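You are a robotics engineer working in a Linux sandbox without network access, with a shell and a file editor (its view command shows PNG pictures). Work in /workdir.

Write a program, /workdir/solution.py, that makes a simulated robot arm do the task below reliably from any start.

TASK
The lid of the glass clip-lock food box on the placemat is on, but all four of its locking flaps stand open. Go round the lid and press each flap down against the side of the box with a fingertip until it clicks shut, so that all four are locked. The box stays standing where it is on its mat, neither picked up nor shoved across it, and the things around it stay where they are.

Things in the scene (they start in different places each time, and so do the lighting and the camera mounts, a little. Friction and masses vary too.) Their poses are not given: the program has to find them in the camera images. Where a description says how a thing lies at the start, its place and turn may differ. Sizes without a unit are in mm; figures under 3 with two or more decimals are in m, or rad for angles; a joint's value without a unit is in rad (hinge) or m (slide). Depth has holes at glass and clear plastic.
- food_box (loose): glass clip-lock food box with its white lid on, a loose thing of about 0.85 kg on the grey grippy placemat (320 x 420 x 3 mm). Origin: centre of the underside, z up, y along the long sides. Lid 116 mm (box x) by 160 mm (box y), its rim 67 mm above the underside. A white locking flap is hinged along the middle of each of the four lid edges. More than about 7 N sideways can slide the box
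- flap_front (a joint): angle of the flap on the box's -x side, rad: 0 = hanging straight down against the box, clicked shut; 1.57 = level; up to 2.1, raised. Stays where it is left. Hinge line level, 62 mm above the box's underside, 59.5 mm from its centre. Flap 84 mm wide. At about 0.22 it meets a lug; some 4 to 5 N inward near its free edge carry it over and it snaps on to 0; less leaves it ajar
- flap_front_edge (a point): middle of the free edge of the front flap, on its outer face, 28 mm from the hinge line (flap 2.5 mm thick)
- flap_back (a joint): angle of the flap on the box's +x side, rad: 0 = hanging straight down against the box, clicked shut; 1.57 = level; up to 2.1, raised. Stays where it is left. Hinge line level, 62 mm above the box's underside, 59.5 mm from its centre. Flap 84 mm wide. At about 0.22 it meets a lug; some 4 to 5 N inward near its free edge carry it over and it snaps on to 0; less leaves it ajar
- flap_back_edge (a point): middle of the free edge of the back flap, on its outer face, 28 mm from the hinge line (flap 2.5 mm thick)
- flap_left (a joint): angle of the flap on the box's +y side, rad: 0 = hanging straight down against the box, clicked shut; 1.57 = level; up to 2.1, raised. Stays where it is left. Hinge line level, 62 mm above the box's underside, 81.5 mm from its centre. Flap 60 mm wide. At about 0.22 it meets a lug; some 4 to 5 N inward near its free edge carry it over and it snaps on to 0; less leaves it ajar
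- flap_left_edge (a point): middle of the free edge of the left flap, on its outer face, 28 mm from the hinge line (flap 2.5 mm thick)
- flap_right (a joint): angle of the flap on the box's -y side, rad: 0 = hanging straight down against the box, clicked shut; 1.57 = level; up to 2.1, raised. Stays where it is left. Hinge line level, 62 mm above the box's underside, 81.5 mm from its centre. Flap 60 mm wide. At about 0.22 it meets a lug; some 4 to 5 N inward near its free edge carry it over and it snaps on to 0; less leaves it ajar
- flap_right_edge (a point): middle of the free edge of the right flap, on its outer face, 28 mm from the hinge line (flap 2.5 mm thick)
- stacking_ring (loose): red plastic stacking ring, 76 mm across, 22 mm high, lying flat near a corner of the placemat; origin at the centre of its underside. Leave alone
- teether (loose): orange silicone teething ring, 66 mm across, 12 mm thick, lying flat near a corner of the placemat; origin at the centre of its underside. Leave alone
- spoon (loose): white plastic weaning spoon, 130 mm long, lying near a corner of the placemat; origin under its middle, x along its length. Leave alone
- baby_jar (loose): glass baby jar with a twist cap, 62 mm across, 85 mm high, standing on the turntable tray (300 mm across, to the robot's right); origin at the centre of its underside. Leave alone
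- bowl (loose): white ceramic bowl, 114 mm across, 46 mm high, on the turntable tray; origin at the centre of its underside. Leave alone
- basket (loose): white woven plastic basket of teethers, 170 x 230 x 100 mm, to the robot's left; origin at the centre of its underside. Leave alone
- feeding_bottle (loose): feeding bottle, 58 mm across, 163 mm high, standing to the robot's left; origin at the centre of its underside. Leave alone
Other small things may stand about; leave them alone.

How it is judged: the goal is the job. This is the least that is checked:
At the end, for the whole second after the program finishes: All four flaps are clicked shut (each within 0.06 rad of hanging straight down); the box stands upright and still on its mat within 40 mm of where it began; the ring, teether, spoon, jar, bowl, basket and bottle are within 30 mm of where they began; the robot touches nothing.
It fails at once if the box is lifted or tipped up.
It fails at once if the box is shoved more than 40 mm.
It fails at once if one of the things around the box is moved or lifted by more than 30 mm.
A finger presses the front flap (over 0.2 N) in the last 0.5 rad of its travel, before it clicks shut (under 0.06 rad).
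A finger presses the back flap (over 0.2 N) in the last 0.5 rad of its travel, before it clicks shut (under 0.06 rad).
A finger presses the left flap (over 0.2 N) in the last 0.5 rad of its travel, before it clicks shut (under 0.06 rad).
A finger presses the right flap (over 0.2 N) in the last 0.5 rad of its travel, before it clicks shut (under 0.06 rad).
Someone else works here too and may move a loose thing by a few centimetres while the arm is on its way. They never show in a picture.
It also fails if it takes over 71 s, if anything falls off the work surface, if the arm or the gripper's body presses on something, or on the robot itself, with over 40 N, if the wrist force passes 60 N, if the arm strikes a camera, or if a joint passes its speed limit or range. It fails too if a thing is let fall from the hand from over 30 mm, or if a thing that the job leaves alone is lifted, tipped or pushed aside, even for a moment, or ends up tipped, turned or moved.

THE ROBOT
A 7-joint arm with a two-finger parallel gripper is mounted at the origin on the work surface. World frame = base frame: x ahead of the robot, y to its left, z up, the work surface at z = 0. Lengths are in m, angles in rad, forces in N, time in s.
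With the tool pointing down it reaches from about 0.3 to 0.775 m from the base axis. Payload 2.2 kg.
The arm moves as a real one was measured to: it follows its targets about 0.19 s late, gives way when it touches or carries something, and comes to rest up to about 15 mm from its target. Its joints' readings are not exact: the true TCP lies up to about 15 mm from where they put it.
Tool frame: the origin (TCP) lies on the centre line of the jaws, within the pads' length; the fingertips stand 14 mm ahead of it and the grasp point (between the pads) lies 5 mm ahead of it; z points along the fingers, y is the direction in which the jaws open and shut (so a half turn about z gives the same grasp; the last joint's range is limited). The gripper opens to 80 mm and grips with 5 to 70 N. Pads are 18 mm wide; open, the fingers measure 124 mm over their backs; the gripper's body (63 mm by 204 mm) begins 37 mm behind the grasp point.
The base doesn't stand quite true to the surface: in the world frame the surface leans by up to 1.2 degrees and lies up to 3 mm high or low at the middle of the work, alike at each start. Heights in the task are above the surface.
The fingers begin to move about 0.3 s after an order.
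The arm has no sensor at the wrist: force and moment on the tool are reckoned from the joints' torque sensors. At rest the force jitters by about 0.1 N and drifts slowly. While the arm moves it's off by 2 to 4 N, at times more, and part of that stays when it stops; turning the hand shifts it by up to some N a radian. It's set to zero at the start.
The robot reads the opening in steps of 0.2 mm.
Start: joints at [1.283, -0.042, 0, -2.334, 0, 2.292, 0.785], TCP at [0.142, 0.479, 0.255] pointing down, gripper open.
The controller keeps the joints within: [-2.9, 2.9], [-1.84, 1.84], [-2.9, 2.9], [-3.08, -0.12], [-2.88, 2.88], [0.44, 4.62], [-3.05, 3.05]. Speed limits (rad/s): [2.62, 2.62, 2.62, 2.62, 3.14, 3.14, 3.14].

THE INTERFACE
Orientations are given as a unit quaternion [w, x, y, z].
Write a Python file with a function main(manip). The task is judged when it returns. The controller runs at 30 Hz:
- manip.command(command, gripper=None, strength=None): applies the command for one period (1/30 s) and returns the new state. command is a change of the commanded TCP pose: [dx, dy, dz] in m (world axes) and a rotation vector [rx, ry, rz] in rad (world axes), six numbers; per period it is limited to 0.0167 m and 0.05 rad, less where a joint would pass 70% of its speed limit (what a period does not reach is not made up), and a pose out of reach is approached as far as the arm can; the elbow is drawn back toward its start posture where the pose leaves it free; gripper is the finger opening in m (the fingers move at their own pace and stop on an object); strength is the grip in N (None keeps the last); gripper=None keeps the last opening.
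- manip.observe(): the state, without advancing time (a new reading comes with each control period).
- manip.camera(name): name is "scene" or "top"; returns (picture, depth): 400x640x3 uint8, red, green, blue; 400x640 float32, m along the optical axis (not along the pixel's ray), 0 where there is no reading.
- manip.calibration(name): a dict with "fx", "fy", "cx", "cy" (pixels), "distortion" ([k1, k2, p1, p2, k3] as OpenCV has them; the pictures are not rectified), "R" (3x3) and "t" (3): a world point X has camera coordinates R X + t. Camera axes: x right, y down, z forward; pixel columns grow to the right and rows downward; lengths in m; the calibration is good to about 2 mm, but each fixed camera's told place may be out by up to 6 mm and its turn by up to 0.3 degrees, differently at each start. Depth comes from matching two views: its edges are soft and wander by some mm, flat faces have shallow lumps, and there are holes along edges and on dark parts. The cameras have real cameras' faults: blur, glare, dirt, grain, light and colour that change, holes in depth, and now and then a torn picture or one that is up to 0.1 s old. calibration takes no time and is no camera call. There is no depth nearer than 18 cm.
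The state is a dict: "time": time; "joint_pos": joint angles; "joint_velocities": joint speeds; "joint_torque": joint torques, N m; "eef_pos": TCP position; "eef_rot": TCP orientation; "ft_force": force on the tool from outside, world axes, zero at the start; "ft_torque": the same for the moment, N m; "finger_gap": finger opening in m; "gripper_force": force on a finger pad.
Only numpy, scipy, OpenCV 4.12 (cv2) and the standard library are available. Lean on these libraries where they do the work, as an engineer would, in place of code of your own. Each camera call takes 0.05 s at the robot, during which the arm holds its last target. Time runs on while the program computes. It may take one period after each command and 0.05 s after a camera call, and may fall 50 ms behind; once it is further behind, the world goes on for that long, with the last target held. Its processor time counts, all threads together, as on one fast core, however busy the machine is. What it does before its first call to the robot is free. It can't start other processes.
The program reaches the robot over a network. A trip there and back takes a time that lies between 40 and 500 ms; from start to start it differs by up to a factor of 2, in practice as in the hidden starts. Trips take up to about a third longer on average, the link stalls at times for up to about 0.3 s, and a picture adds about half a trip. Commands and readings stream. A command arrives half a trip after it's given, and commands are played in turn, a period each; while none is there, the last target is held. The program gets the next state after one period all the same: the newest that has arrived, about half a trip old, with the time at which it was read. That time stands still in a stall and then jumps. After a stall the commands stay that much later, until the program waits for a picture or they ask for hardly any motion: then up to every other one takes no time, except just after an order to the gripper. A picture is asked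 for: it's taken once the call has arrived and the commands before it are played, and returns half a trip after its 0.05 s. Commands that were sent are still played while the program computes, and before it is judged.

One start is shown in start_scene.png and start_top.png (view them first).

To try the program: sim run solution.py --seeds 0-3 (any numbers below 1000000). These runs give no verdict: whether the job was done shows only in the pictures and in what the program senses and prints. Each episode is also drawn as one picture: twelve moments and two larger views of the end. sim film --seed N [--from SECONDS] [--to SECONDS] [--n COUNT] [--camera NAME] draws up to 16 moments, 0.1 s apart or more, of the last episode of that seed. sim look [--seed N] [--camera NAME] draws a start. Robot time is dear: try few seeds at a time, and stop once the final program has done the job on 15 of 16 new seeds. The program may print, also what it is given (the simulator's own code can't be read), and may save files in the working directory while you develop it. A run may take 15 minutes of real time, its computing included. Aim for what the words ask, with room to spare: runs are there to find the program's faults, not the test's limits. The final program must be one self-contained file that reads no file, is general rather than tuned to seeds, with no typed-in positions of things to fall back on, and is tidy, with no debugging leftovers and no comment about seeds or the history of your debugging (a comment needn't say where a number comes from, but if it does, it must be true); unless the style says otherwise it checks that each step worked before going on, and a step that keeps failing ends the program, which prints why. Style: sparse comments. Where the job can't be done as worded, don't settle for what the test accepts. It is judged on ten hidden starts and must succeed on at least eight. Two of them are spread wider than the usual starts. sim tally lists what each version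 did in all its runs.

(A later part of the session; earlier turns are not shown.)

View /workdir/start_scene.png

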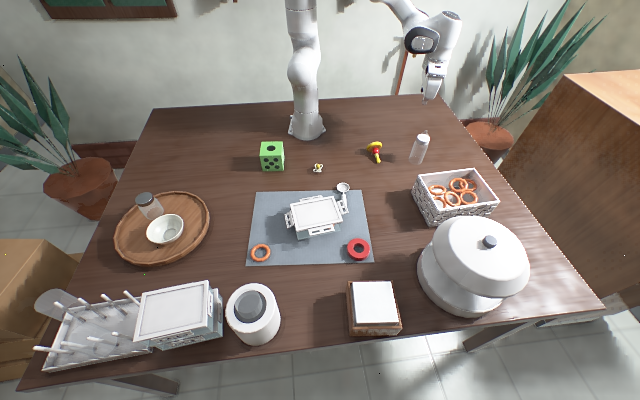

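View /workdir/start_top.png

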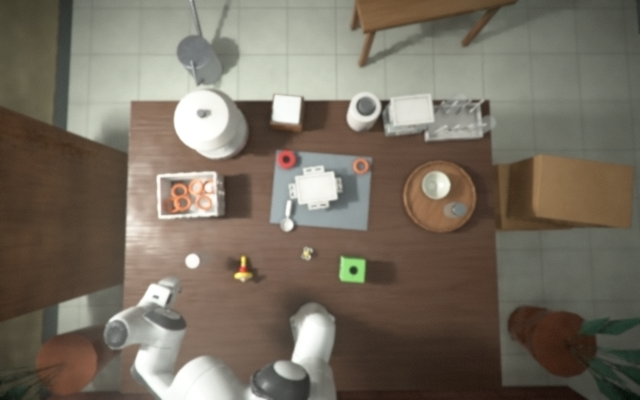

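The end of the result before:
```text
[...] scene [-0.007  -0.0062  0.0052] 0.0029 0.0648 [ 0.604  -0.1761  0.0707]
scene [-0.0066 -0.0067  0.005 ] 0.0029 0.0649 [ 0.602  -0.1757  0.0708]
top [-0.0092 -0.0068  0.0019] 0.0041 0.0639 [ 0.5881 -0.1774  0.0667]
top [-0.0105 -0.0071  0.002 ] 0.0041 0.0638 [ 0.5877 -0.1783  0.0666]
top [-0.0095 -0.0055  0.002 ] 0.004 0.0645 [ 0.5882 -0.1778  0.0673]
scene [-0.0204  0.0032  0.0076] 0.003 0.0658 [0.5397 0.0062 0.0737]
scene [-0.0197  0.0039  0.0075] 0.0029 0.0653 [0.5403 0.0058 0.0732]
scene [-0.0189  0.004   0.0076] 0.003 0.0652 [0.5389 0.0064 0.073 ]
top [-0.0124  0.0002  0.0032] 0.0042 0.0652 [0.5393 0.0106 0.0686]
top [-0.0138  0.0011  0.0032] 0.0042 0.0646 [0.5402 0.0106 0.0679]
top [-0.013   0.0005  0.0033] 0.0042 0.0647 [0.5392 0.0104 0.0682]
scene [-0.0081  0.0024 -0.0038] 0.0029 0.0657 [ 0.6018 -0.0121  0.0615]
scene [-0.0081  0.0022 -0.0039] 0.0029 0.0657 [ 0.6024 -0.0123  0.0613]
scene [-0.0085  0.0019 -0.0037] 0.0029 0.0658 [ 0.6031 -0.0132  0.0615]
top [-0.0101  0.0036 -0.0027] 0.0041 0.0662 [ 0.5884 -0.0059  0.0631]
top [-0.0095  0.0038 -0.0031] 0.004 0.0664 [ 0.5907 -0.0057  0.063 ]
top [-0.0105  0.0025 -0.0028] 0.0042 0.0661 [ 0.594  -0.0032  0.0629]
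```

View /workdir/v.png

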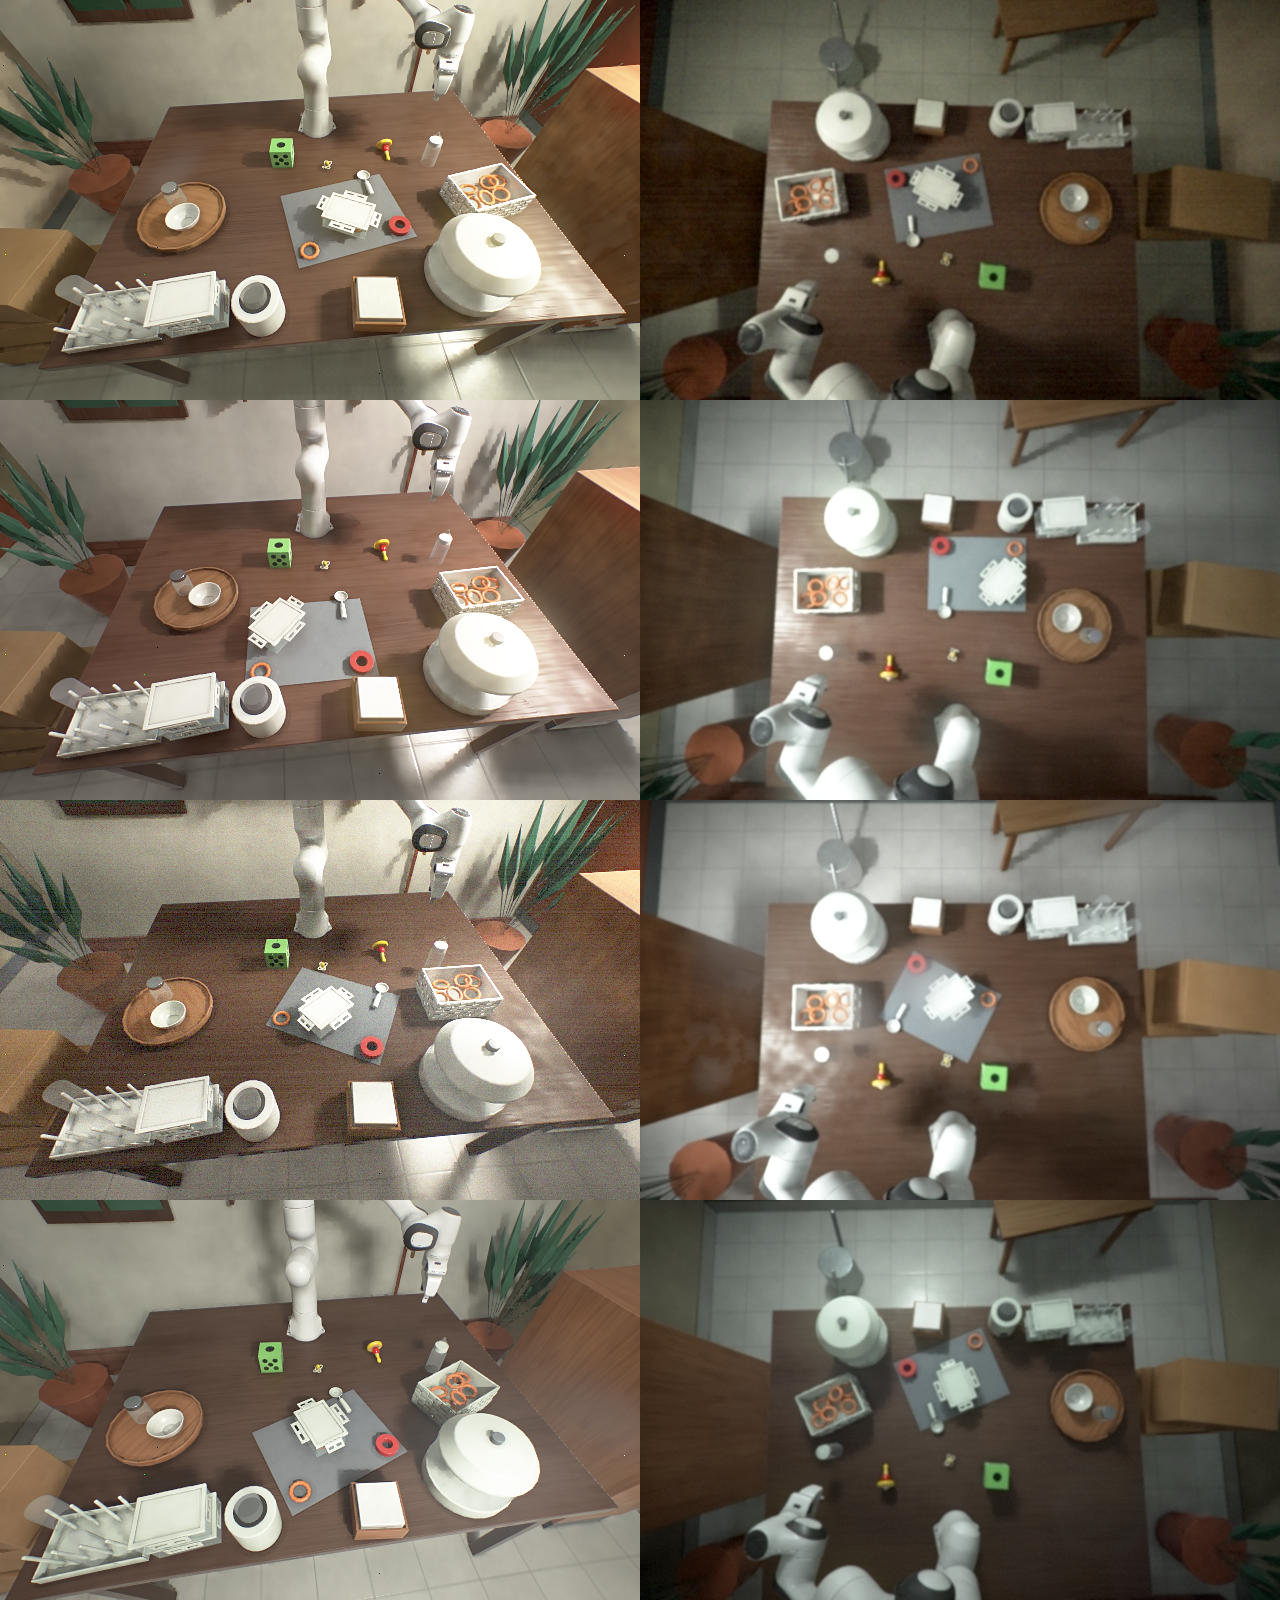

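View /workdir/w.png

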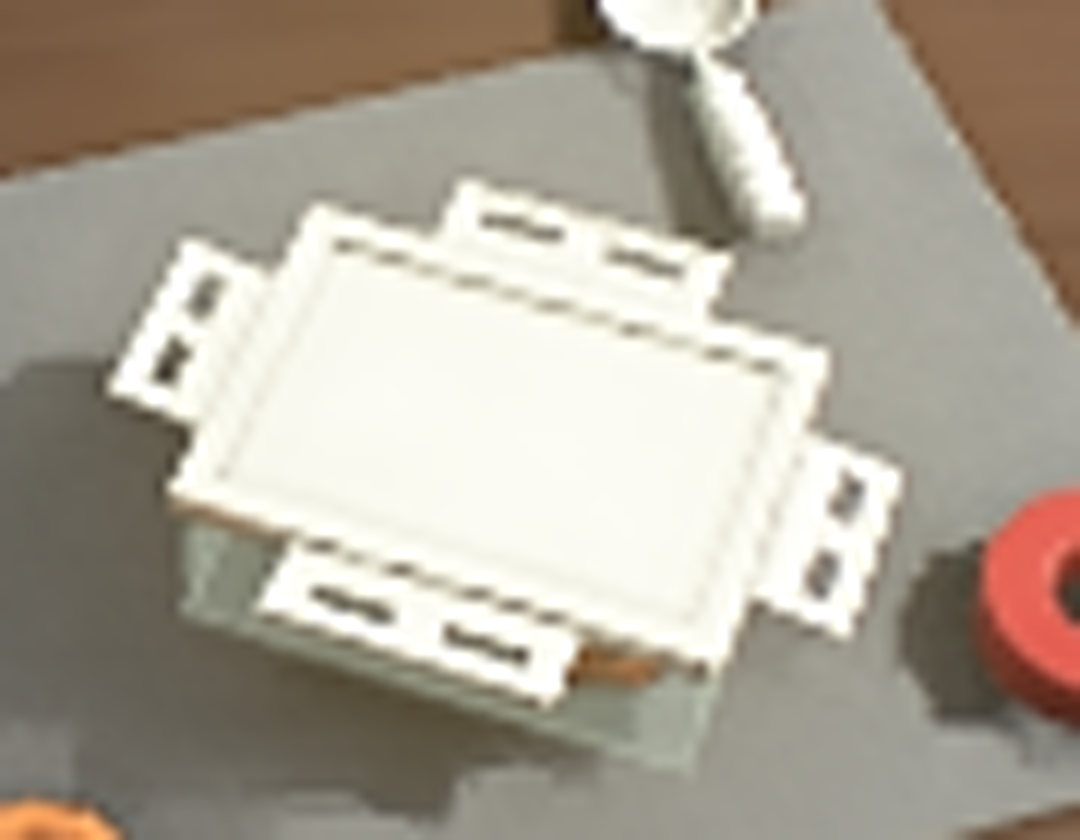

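```bash
cd /workdir; cat > per.py <<'E'
import cv2
import numpy as np
from scipy.ndimage import map_coordinates
from scipy.optimize import least_squares
from scipy.spatial.transform import Rotation

LID_HALF = np.array([0.058, 0.080])
RIM_HEIGHT = 0.067
RECESS = 0.003
HINGE_DROP = 0.005
FLAP_LENGTH = 0.028
FLAPS = {"front": (np.pi, 0.0595, 0.042), "back": (0.0, 0.0595, 0.042),
         "left": (np.pi / 2, 0.0815, 0.030), "right": (-np.pi / 2, 0.0815, 0.030)}
UP = np.array([0.0, 0.0, 1.0])

def heading(a):
    return np.array([np.cos(a), np.sin(a), 0.0])

def turn(a):
    return np.column_stack([heading(a), heading(a + np.pi / 2), UP])

class Camera:
    def __init__(self, cal):
        self.R, self.t = np.array(cal["R"]), np.array(cal["t"])
        self.K = np.array([[cal["fx"], 0, cal["cx"]], [0, cal["fy"], cal["cy"]], [0, 0, 1.0]])
        self.dist = np.array(cal["distortion"], float)
        self.origin = -self.R.T @ self.t
        v, u = np.mgrid[:400, :640]
        xy = cv2.undistortPoints(np.dstack([u, v]).reshape(-1, 1, 2).astype(float), self.K, self.dist)
        self.rays = (np.dstack([xy.reshape(400, 640, 2), np.ones((400, 640))]) @ self.R).astype(np.float32)
    def project(self, X):
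        X=np.asarray(X,float)
        c = X @ self.R.T + self.t
        n = c[..., :2] / c[..., 2:]
        r2 = (n ** 2).sum(-1, keepdims=True)
        k1,k2,_,_,k3=self.dist
        return n * (1 + r2 * (k1 + r2 * (k2 + r2 * k3))) * self.K[[0, 1], [0, 1]] + self.K[:2, 2]

class Shot:
    def __init__(self, cam, rgb, depth):
        self.cam, self.rgb, self.depth = cam, rgb, depth
        self.white = np.minimum(np.minimum(rgb[...,0],rgb[...,1]),rgb[...,2]).astype(np.float32)
        self.points = cam.rays * depth[..., None] + cam.origin.astype(np.float32)
    def sample(self, X, img=None):
        uv = self.cam.project(X)
        return map_coordinates(self.white if img is None else img, [uv[..., 1], uv[..., 0]], order=1, mode="nearest")
    def seen(self, X):
        uv = np.clip(np.rint(self.cam.project(X)).astype(int), 0, [639, 399])
        return self.points[uv[..., 1], uv[..., 0]], self.depth[uv[..., 1], uv[..., 0]] > 0

def outline():
    pts, normals = [], []
    for a, hinge, half in FLAPS.values():
        n, t = heading(a), heading(a + np.pi / 2)
        for s in np.arange(half + 0.005, abs(t[:2]) @ LID_HALF - 0.003, 0.0025):
            for sign in (-1, 1):
                pts.append(n * (abs(n[:2]) @ LID_HALF) + sign * s * t)
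                normals.append(n)
    return np.array(pts), np.array(normals)
EDGE, EDGE_NORMAL = outline()
FACE = np.array([[x, y, 0] for x in np.linspace(-0.04, 0.04, 17) for y in np.linspace(-0.06, 0.06, 25)])

def candidates(shot):
    P = shot.points
    radius = np.hypot(P[..., 0], P[..., 1])
    mask = (shot.depth > 0) & (abs(P[..., 2] - RIM_HEIGHT) < 0.025) & (radius > 0.25) & (radius < 0.9)
    mask = cv2.morphologyEx(mask.astype(np.uint8), cv2.MORPH_CLOSE, np.ones((3, 3)))
    mask = cv2.morphologyEx(mask, cv2.MORPH_OPEN, np.ones((9, 9)))
    count, labels, stats, _ = cv2.connectedComponentsWithStats(mask)
    for i in range(1, count):
        if stats[i, cv2.CC_STAT_AREA] > 400:
            yield np.median(P[(labels == i) & (shot.depth > 0)], axis=0).astype(float)

def lid_height(shot, centre, yaw):
    P, valid = shot.seen(centre + FACE @ turn(yaw).T)
    z = P[valid & (abs(P[:, 2] - centre[2]) < 0.02), 2]
    return (float(np.median(z)) + RECESS if len(z) > 40 else None)

def hidden(shot, X):
    P, valid = shot.seen(X)
    return valid & (P[..., 2] > X[..., 2] + 0.025)

def search(shot, centre, yaws, span, step=0.004):
    d = np.arange(-span, span + 1e-6, step)
    shifts = np.array([[x, y, 0] for x in d for y in d])
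    half = int((span + 0.11) / 0.002)
    g = np.arange(-half, half + 1) * 0.002
    grid = centre + np.stack(np.broadcast_arrays(g[:, None], g[None, :], 0.0), -1)
    flat = shot.sample(grid)
    flat[hidden(shot, grid)] = np.nan
    level = np.nanpercentile(flat, 90)
    cells = np.rint(shifts[:, None, :2] / 0.002).astype(int) + half
    best = (-np.inf,)
    for yaw in yaws:
        def at(offset):
            ij = cells + np.rint(((EDGE + offset * EDGE_NORMAL)[::3] @ turn(yaw).T)[:, :2] / 0.002).astype(int)
            return flat[ij[..., 0], ij[..., 1]]
        score = np.nan_to_num(np.clip((at(-0.005) - at(0.005)) / level, -0.25, 0.25)).mean(1)
        k = score.argmax()
        if score[k] > best[0]:
            best = (score[k], centre + shifts[k], yaw)
    return best

def refine(shot, centre, yaw):
    steps = np.arange(-0.008, 0.0081, 0.0005)
    for _ in range(3):
        R = turn(yaw)
        pts, normals = centre + EDGE @ R.T, EDGE_NORMAL @ R.T
        lines = pts[:, None] + steps[:, None] * normals[:, None]
        drop = shot.sample(lines - 0.002 * normals[:, None]) - shot.sample(lines + 0.002 * normals[:, None])
        peak = drop.max(1)
        weight = np.clip(drop - 0.6 * peak[:, None], 0, None) + 1e-9
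        found = weight @ steps / weight.sum(1)
        level = np.median(shot.sample(pts - 0.006 * normals))
        good = (peak > 0.05 * level) & ~hidden(shot, lines[:, ::8]).any(1)
        if good.sum() < 12:
            return None
        A = np.column_stack([normals[:, :2], np.cross(pts - centre, normals)[:, 2] / 0.08, np.ones(len(pts))])[good]
        fit = least_squares(lambda p: np.r_[A @ p - found[good], 0.5 * p[3]], np.zeros(4), lambda p: np.vstack([A,[0,0,0,.5]]), loss="cauchy", f_scale=0.001, x_scale=0.001)
        centre, yaw = centre + [*fit.x[:2], 0], yaw + fit.x[2] / 0.08
    inliers = abs(fit.fun[:-1]) < 0.002
    return centre, yaw, inliers.sum() / len(EDGE), fit.x[3]

def flap_angle(shot, centre, yaw, name):
    a, hinge, half = FLAPS[name]
    n, t = heading(yaw + a), heading(yaw + a + np.pi / 2)
    angles = np.arange(0, 2.15, 0.05)
    d = np.sin(angles)[:, None] * n - np.cos(angles)[:, None] * UP
    root = centre + hinge * n - HINGE_DROP * UP
    return root,d,t,half

def find(shot):
    best=None
    for c in candidates(shot):
        z = lid_height(shot, c, 0.0)
        if z is None: continue
        c[2]=z
        s=search(shot, c, np.arange(-np.pi/2, np.pi/2, 0.07), 0.02)
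        if best is None or s[0]>best[0]: best=s
    _,c,yaw=best
    c[2]=lid_height(shot,c,yaw)
    return refine(shot,c,yaw),best[0]
E
cat > t1.py <<'E'
from per import *
import pickle,glob,time
rows=[]
for f in sorted(glob.glob('data/cap*')):
    d=pickle.load(open(f,'rb')); row=[]
    for n in ('scene','top'):
        cam=Camera(d[n+'_cal'])
        for k in range(3):
            t=time.time(); s=Shot(cam,*d[n][k]); (c,yaw,q,b),sc=find(s)
            print(n,np.round(c*1000,1),round(np.degrees(yaw),1),round(q,2),round(b*1000,1),round(sc,3),round(time.time()-t,3),len(list(candidates(s))))
        u,v=cam.project(c).astype(int); im=cv2.resize(s.rgb[v-35:v+35,u-40:u+40,::-1],None,fx=6,fy=6,interpolation=cv2.INTER_CUBIC)
        for p in (cam.project(c+EDGE@turn(yaw).T)-[u-40,v-35]+.5)*6: cv2.circle(im,tuple(p.astype(int)),1,(0,0,255),-1)
        row.append(im)
    rows.append(np.vstack(row))
cv2.imwrite('v.png',np.hstack(rows))
E
python3 t1.py
```

View /workdir/v.png

```text
scene [571.1  72.1  67.8] -26.9 0.99 0.7 0.25 0.169 4
scene [570.4  72.2  67. ] -26.9 0.99 0.8 0.25 0.103 3
scene [571.2  72.1  67.9] -26.9 0.99 0.7 0.25 0.08 4
top [577.7  68.2  72.9] -26.6 1.0 1.2 0.249 0.052 2
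top [578.   68.3  71.6] -26.7 1.0 1.2 0.25 0.068 3
top [578.   68.3  71.4] -26.6 1.0 1.3 0.249 0.051 2
scene [ 593.9 -172.8   73.4] 49.0 0.86 1.3 0.25 0.213 5
scene [ 593.9 -172.8   73.2] 49.0 0.85 1.4 0.249 0.224 5
scene [ 594.1 -172.7   73.7] 49.0 0.86 1.3 0.249 0.216 5
top [ 588.  -177.8   70. ] 48.6 1.0 2.1 0.241 0.112 2
top [ 587.9 -177.7   69.9] 48.5 1.0 2.1 0.242 0.128 2
top [ 588.  -177.7   70. ] 48.6 1.0 2.1 0.24 0.105 2
scene [533.4   9.8  76.5] 37.1 0.94 1.4 0.241 0.161 4
scene [533.3   9.7  76. ] 37.2 0.98 1.4 0.248 0.098 4
scene [533.2   9.7  76.1] 37.1 0.97 1.3 0.247 0.087 4
top [540.6  10.3  71.6] 36.9 1.0 1.8 0.199 0.071 2
top [540.6  10.3  70.9] 36.9 1.0 1.6 0.204 0.085 2
top [540.6  10.3  71.5] 37.0 1.0 1.8 0.199 0.053 2
scene [594.7 -13.4  64.6] -68.8 0.79 0.4 0.25 0.162 4
scene [594.5 -13.4  64.4] -68.8 0.79 0.4 0.245 0.099 4
scene [598.6 -12.   64.8] -68.8 0.78 0.3 0.243 0.107 5
top [589.4  -4.8  66. ] -68.7 1.0 1.3 0.248 0.058 2
top [589.3  -4.9  66.2] -68.7 1.0 1.2 0.243 0.038 1
top [589.3  -4.9  66. ] -68.7 1.0 1.2 0.247 0.035 1
```

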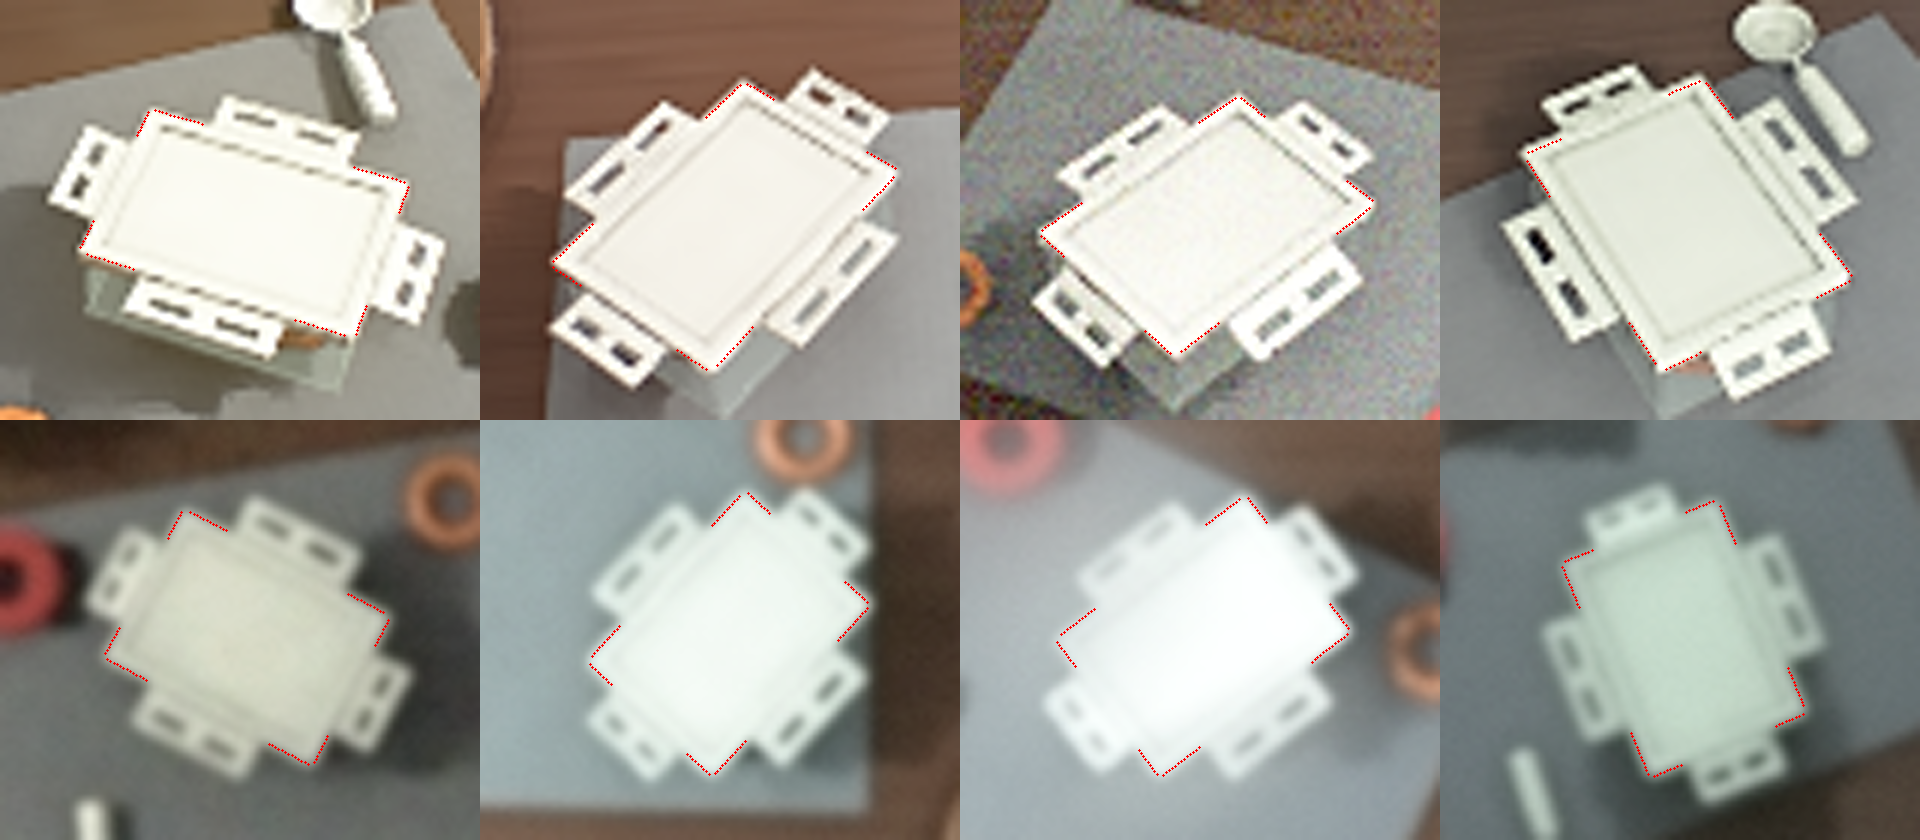

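```bash
cd /workdir; cat > mot.py <<'E'
DT = 1 / 30
def down(yaw, tilt=0.0):
    return Rotation.from_euler("z", yaw) * Rotation.from_euler("y", tilt) * Rotation.from_euler("x", np.pi)
class Arm:
    def __init__(self, m):
        self.m = m; self.s = m.observe()
        self.pos = np.array(self.s["eef_pos"]); self.rot = Rotation.from_quat(np.roll(self.s["eef_rot"], -1))
        self.log=[]; self.tag=0
    def step(self, pos=None, rot=None, **kw):
        pos = self.pos if pos is None else pos; rot = self.rot if rot is None else rot
        self.s = self.m.command(np.r_[pos - self.pos, (rot * self.rot.inv()).as_rotvec()], **kw)
        self.pos, self.rot = np.array(pos), rot
        s=self.s
        self.log.append(np.r_[s["time"],self.tag,self.pos,s["eef_pos"],s["ft_force"],s["ft_torque"],s["gripper_force"],s["finger_gap"],s["joint_pos"],s["joint_velocities"],s["joint_torque"],s["eef_rot"],self.rot.as_quat()])
    def wait(self,t):
        for _ in range(round(t/DT)): self.step()
    def move(self,pos,rot=None,speed=0.25):
        p0,r0=self.pos,self.rot; rv=((rot or r0)*r0.inv()).as_rotvec()
        n=int(max(np.linalg.norm(pos-p0)/speed,np.linalg.norm(rv)/0.8,0.3)*1.57/DT)
        for i in range(1,n+1):
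            u=.5-.5*np.cos(np.pi*i/n); self.step(p0+u*(pos-p0),Rotation.from_rotvec(u*rv)*r0)
    def line(self,d,speed,stop=None):
        n=int(np.linalg.norm(d)/speed/DT)
        for i in range(n):
            self.step(self.pos+np.array(d)/n)
            if stop and stop(): return True
E
cat per.py mot.py > e1.py; cat >> e1.py <<'E'
import pickle
def main(m):
    cams={n:Camera(m.calibration(n)) for n in ("scene","top")}
    a=Arm(m); a.step(gripper=0.0,strength=40); D={"cal":{n:m.calibration(n) for n in cams},"shots":[]}
    def look(names=("scene","top")):
        r=[]
        for n in names:
            im=m.camera(n); D["shots"].append((n,a.tag,m.observe(),im))
            try:
                r.append(find(Shot(cams[n],*im))[0]); print(round(m.observe()["time"],1),n,r[-1])
            except Exception as e: print(e)
        return r
    r=look(); c=(r[0][0]+r[1][0])/2; yaw=r[0][1]
    a.tag=1; a.move(np.array([c[0]-.12,c[1],.25]),down(0)); a.wait(.6); r=look(("scene",)); c=r[0][0]; yaw=r[0][1]
    a.tag=2; a.move(c+[0,0,.06]); a.wait(1); look(("scene",))
    for d in ([.03,0,0],[-.03,0,0],[0,.03,0],[0,-.03,0]):
        a.tag+=1; a.line(d,.015); a.wait(.5)
    a.tag=7; a.line([0,0,-.015],.015); f=a.s["ft_force"][2]
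    a.line([0,0,-.07],.015,lambda:a.s["ft_force"][2]>f+6); a.wait(1); look()
    a.tag=8; a.move(a.pos+[0,0,.04]); a.move(c+[-.04,0,.06],down(0,-.5)); a.wait(.6); look(("scene",))
    a.move(c+[-.04,0,.06],down(np.pi/2)); a.wait(.6); look(("scene",))
    a.move(c+[-.14,0,.1],down(0)); a.wait(.6); look()
    D["log"]=np.array(a.log); pickle.dump(D,open("/workdir/data/e1.pkl","wb"))
E
sim run e1.py --seeds 0
cat > plot.py <<'E'
import numpy as np,cv2
COL=[(0,0,220),(0,160,0),(220,0,0),(0,0,0),(200,0,200),(0,150,200),(150,150,0)]
def panel(t,Y,title,W=1600,H=260,marks=()):
    Y=np.asarray(Y).reshape(len(t),-1); im=np.full((H,W,3),255,np.uint8); lo,hi=np.nanmin(Y),np.nanmax(Y)+1e-9
    fx=lambda x:(50+(x-t.min())/(t.max()-t.min())*(W-60)); fy=lambda y:(H-20-(y-lo)/(hi-lo)*(H-35))
    def ticks(a,b,n):
        s=10**np.floor(np.log10((b-a)/n)); s*=min(k for k in(1,2,5,10) if (b-a)/(s*k)<=n); return np.arange(np.ceil(a/s),b/s)*s
    for y in ticks(lo,hi,10): cv2.line(im,(50,int(fy(y))),(W,int(fy(y))),(225,)*3); cv2.putText(im,"%g"%round(y,4),(2,int(fy(y))+4),0,.4,(0,0,0))
    for x in ticks(t.min(),t.max(),W//45): cv2.line(im,(int(fx(x)),0),(int(fx(x)),H-20),(225,)*3); cv2.putText(im,"%g"%round(x,3),(int(fx(x))-8,H-5),0,.4,(0,0,0))
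    for x in marks: cv2.line(im,(int(fx(x)),0),(int(fx(x)),H-20),(120,)*3)
    for i in range(Y.shape[1]): cv2.polylines(im,[np.c_[fx(t),fy(Y[:,i])].astype(np.int32)],False,COL[i%7],1,cv2.LINE_AA)
    cv2.putText(im,title,(60,12),0,.45,(0,0,0)); return im
E
cat > p1.py <<'E'
from plot import *
from per import *
import pickle
D=pickle.load(open('data/e1.pkl','rb')); L=D['log']; t=L[:,0]; mk=t[1:][np.diff(L[:,1])!=0]
k=(L[:,1]>=2)&(L[:,1]<=7)
er=(Rotation.from_quat(np.roll(L[:,37:41],-1,1))*Rotation.from_quat(L[:,41:45]).inv()).as_rotvec()
cv2.imwrite('v.png',np.vstack([panel(t,np.clip((L[:,5:8]-L[:,2:5])*1e3,-25,25),'err',marks=mk),panel(t,np.clip(er,-.06,.06),'roterr',marks=mk),panel(t,L[:,8:11],'F',marks=mk,H=400),panel(t,L[:,11:14],'T',marks=mk),panel(t,np.clip(L[:,23:30],-.1,.1),'qd'),panel(t,L[:,14],'grip',H=120)]))
ims=[]
for n,tag,s,(rgb,dp) in D['shots'][2:]:
    cam=Camera(D['cal'][n]); tip=s['eef_pos']+Rotation.from_quat(np.roll(s['eef_rot'],-1)).apply([0,0,.014]); print(n,tag,tip)
    p=cam.project(tip); u,v=p.astype(int); im=cv2.resize(rgb[v-40:v+40,u-40:u+40,::-1],None,fx=6,fy=6,interpolation=cv2.INTER_CUBIC)
    cv2.circle(im,tuple(((p-[u-40,v-40]+.5)*6).astype(int)),3,(0,0,255),-1); ims.append(im)
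cv2.imwrite('w.png',np.vstack([np.hstack(ims[:4]),np.hstack(ims[4:8])]))
E
python3 p1.py
```

View /workdir/v.png

View /workdir/w.png

```text
seed 0: ran (34.7 s, 0.46 s of it while the program computed)
  peaks (forces smoothed over 0.04 s; joint_speed as a share of its limit): {'wrist_N': 6.18, 'joint_speed': 0.48}
  printed:
    0.3 scene (array([0.53327815, 0.00978305, 0.07624558]), np.float64(0.6497149614192094), np.float64(0.9534883720930233), np.float64(0.001535650366320653))
    0.6 top (array([0.54057252, 0.01035833, 0.07113335]), np.float64(0.6447239807943235), np.float64(1.0), np.float64(0.0017963917040757374))
    4.8 scene (array([0.53279259, 0.00975717, 0.07572726]), np.float64(0.6482200138024178), np.float64(0.9302325581395349), np.float64(0.0011201435059541105))
    7.1 scene (array([0.53476903, 0.01027464, 0.07689855]), np.float64(0.6388507479667327), np.float64(0.6395348837209303), np.float64(0.0006913769720884628))
    22.1 scene (array([0.53468873, 0.00998233, 0.07677982]), np.float64(0.6436763423871437), np.float64(0.5697674418604651), np.float64(0.0009601200255128155))
    22.3 top (array([0.86085097, 0.1025193 , 0.08520232]), np.float64(1.4699238975800677), np.float64(0.5), np.float64(-0.0016067994707382014))
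    24.8 scene (array([0.53365699, 0.010028  , 0.0760947 ]), np.float64(0.6421047868024178), np.float64(0.8837209302325582), np.float64(0.0012383406129926244))
    29.1 scene (array([0.53410255, 0.01037707, 0.07668395]), np.float64(0.6373555682783014), np.float64(0.7093023255813954), np.float64(0.0008260776683314873))
    33.1 scene (array([0.53347507, 0.00969267, 0.07640986]), np.float64(0.6487318683798124), np.float64(0.9418604651162791), np.float64(0.001409480499629512))
    33.4 top (array([0.54062094, 0.01025505, 0.07151614]), np.float64(0.6440311316785937), np.float64(0.9883720930232558), np.float64(0.001532847944897662))
seed 0 drawn, picture: /workdir/pics/film_5_0.png
1 run
scene 1 [0.41065589 0.00974998 0.23512855]
scene 2 [0.52841793 0.01023224 0.11885241]
scene 7 [0.52940938 0.01378598 0.07232157]
top 7 [0.52941167 0.01378355 0.07232317]
scene 8 [0.50077453 0.01012809 0.11602163]
scene 8 [0.49268945 0.01173634 0.11492118]
scene 8 [0.39767271 0.00894594 0.15644528]
top 8 [0.39765024 0.00916425 0.15646293]
```

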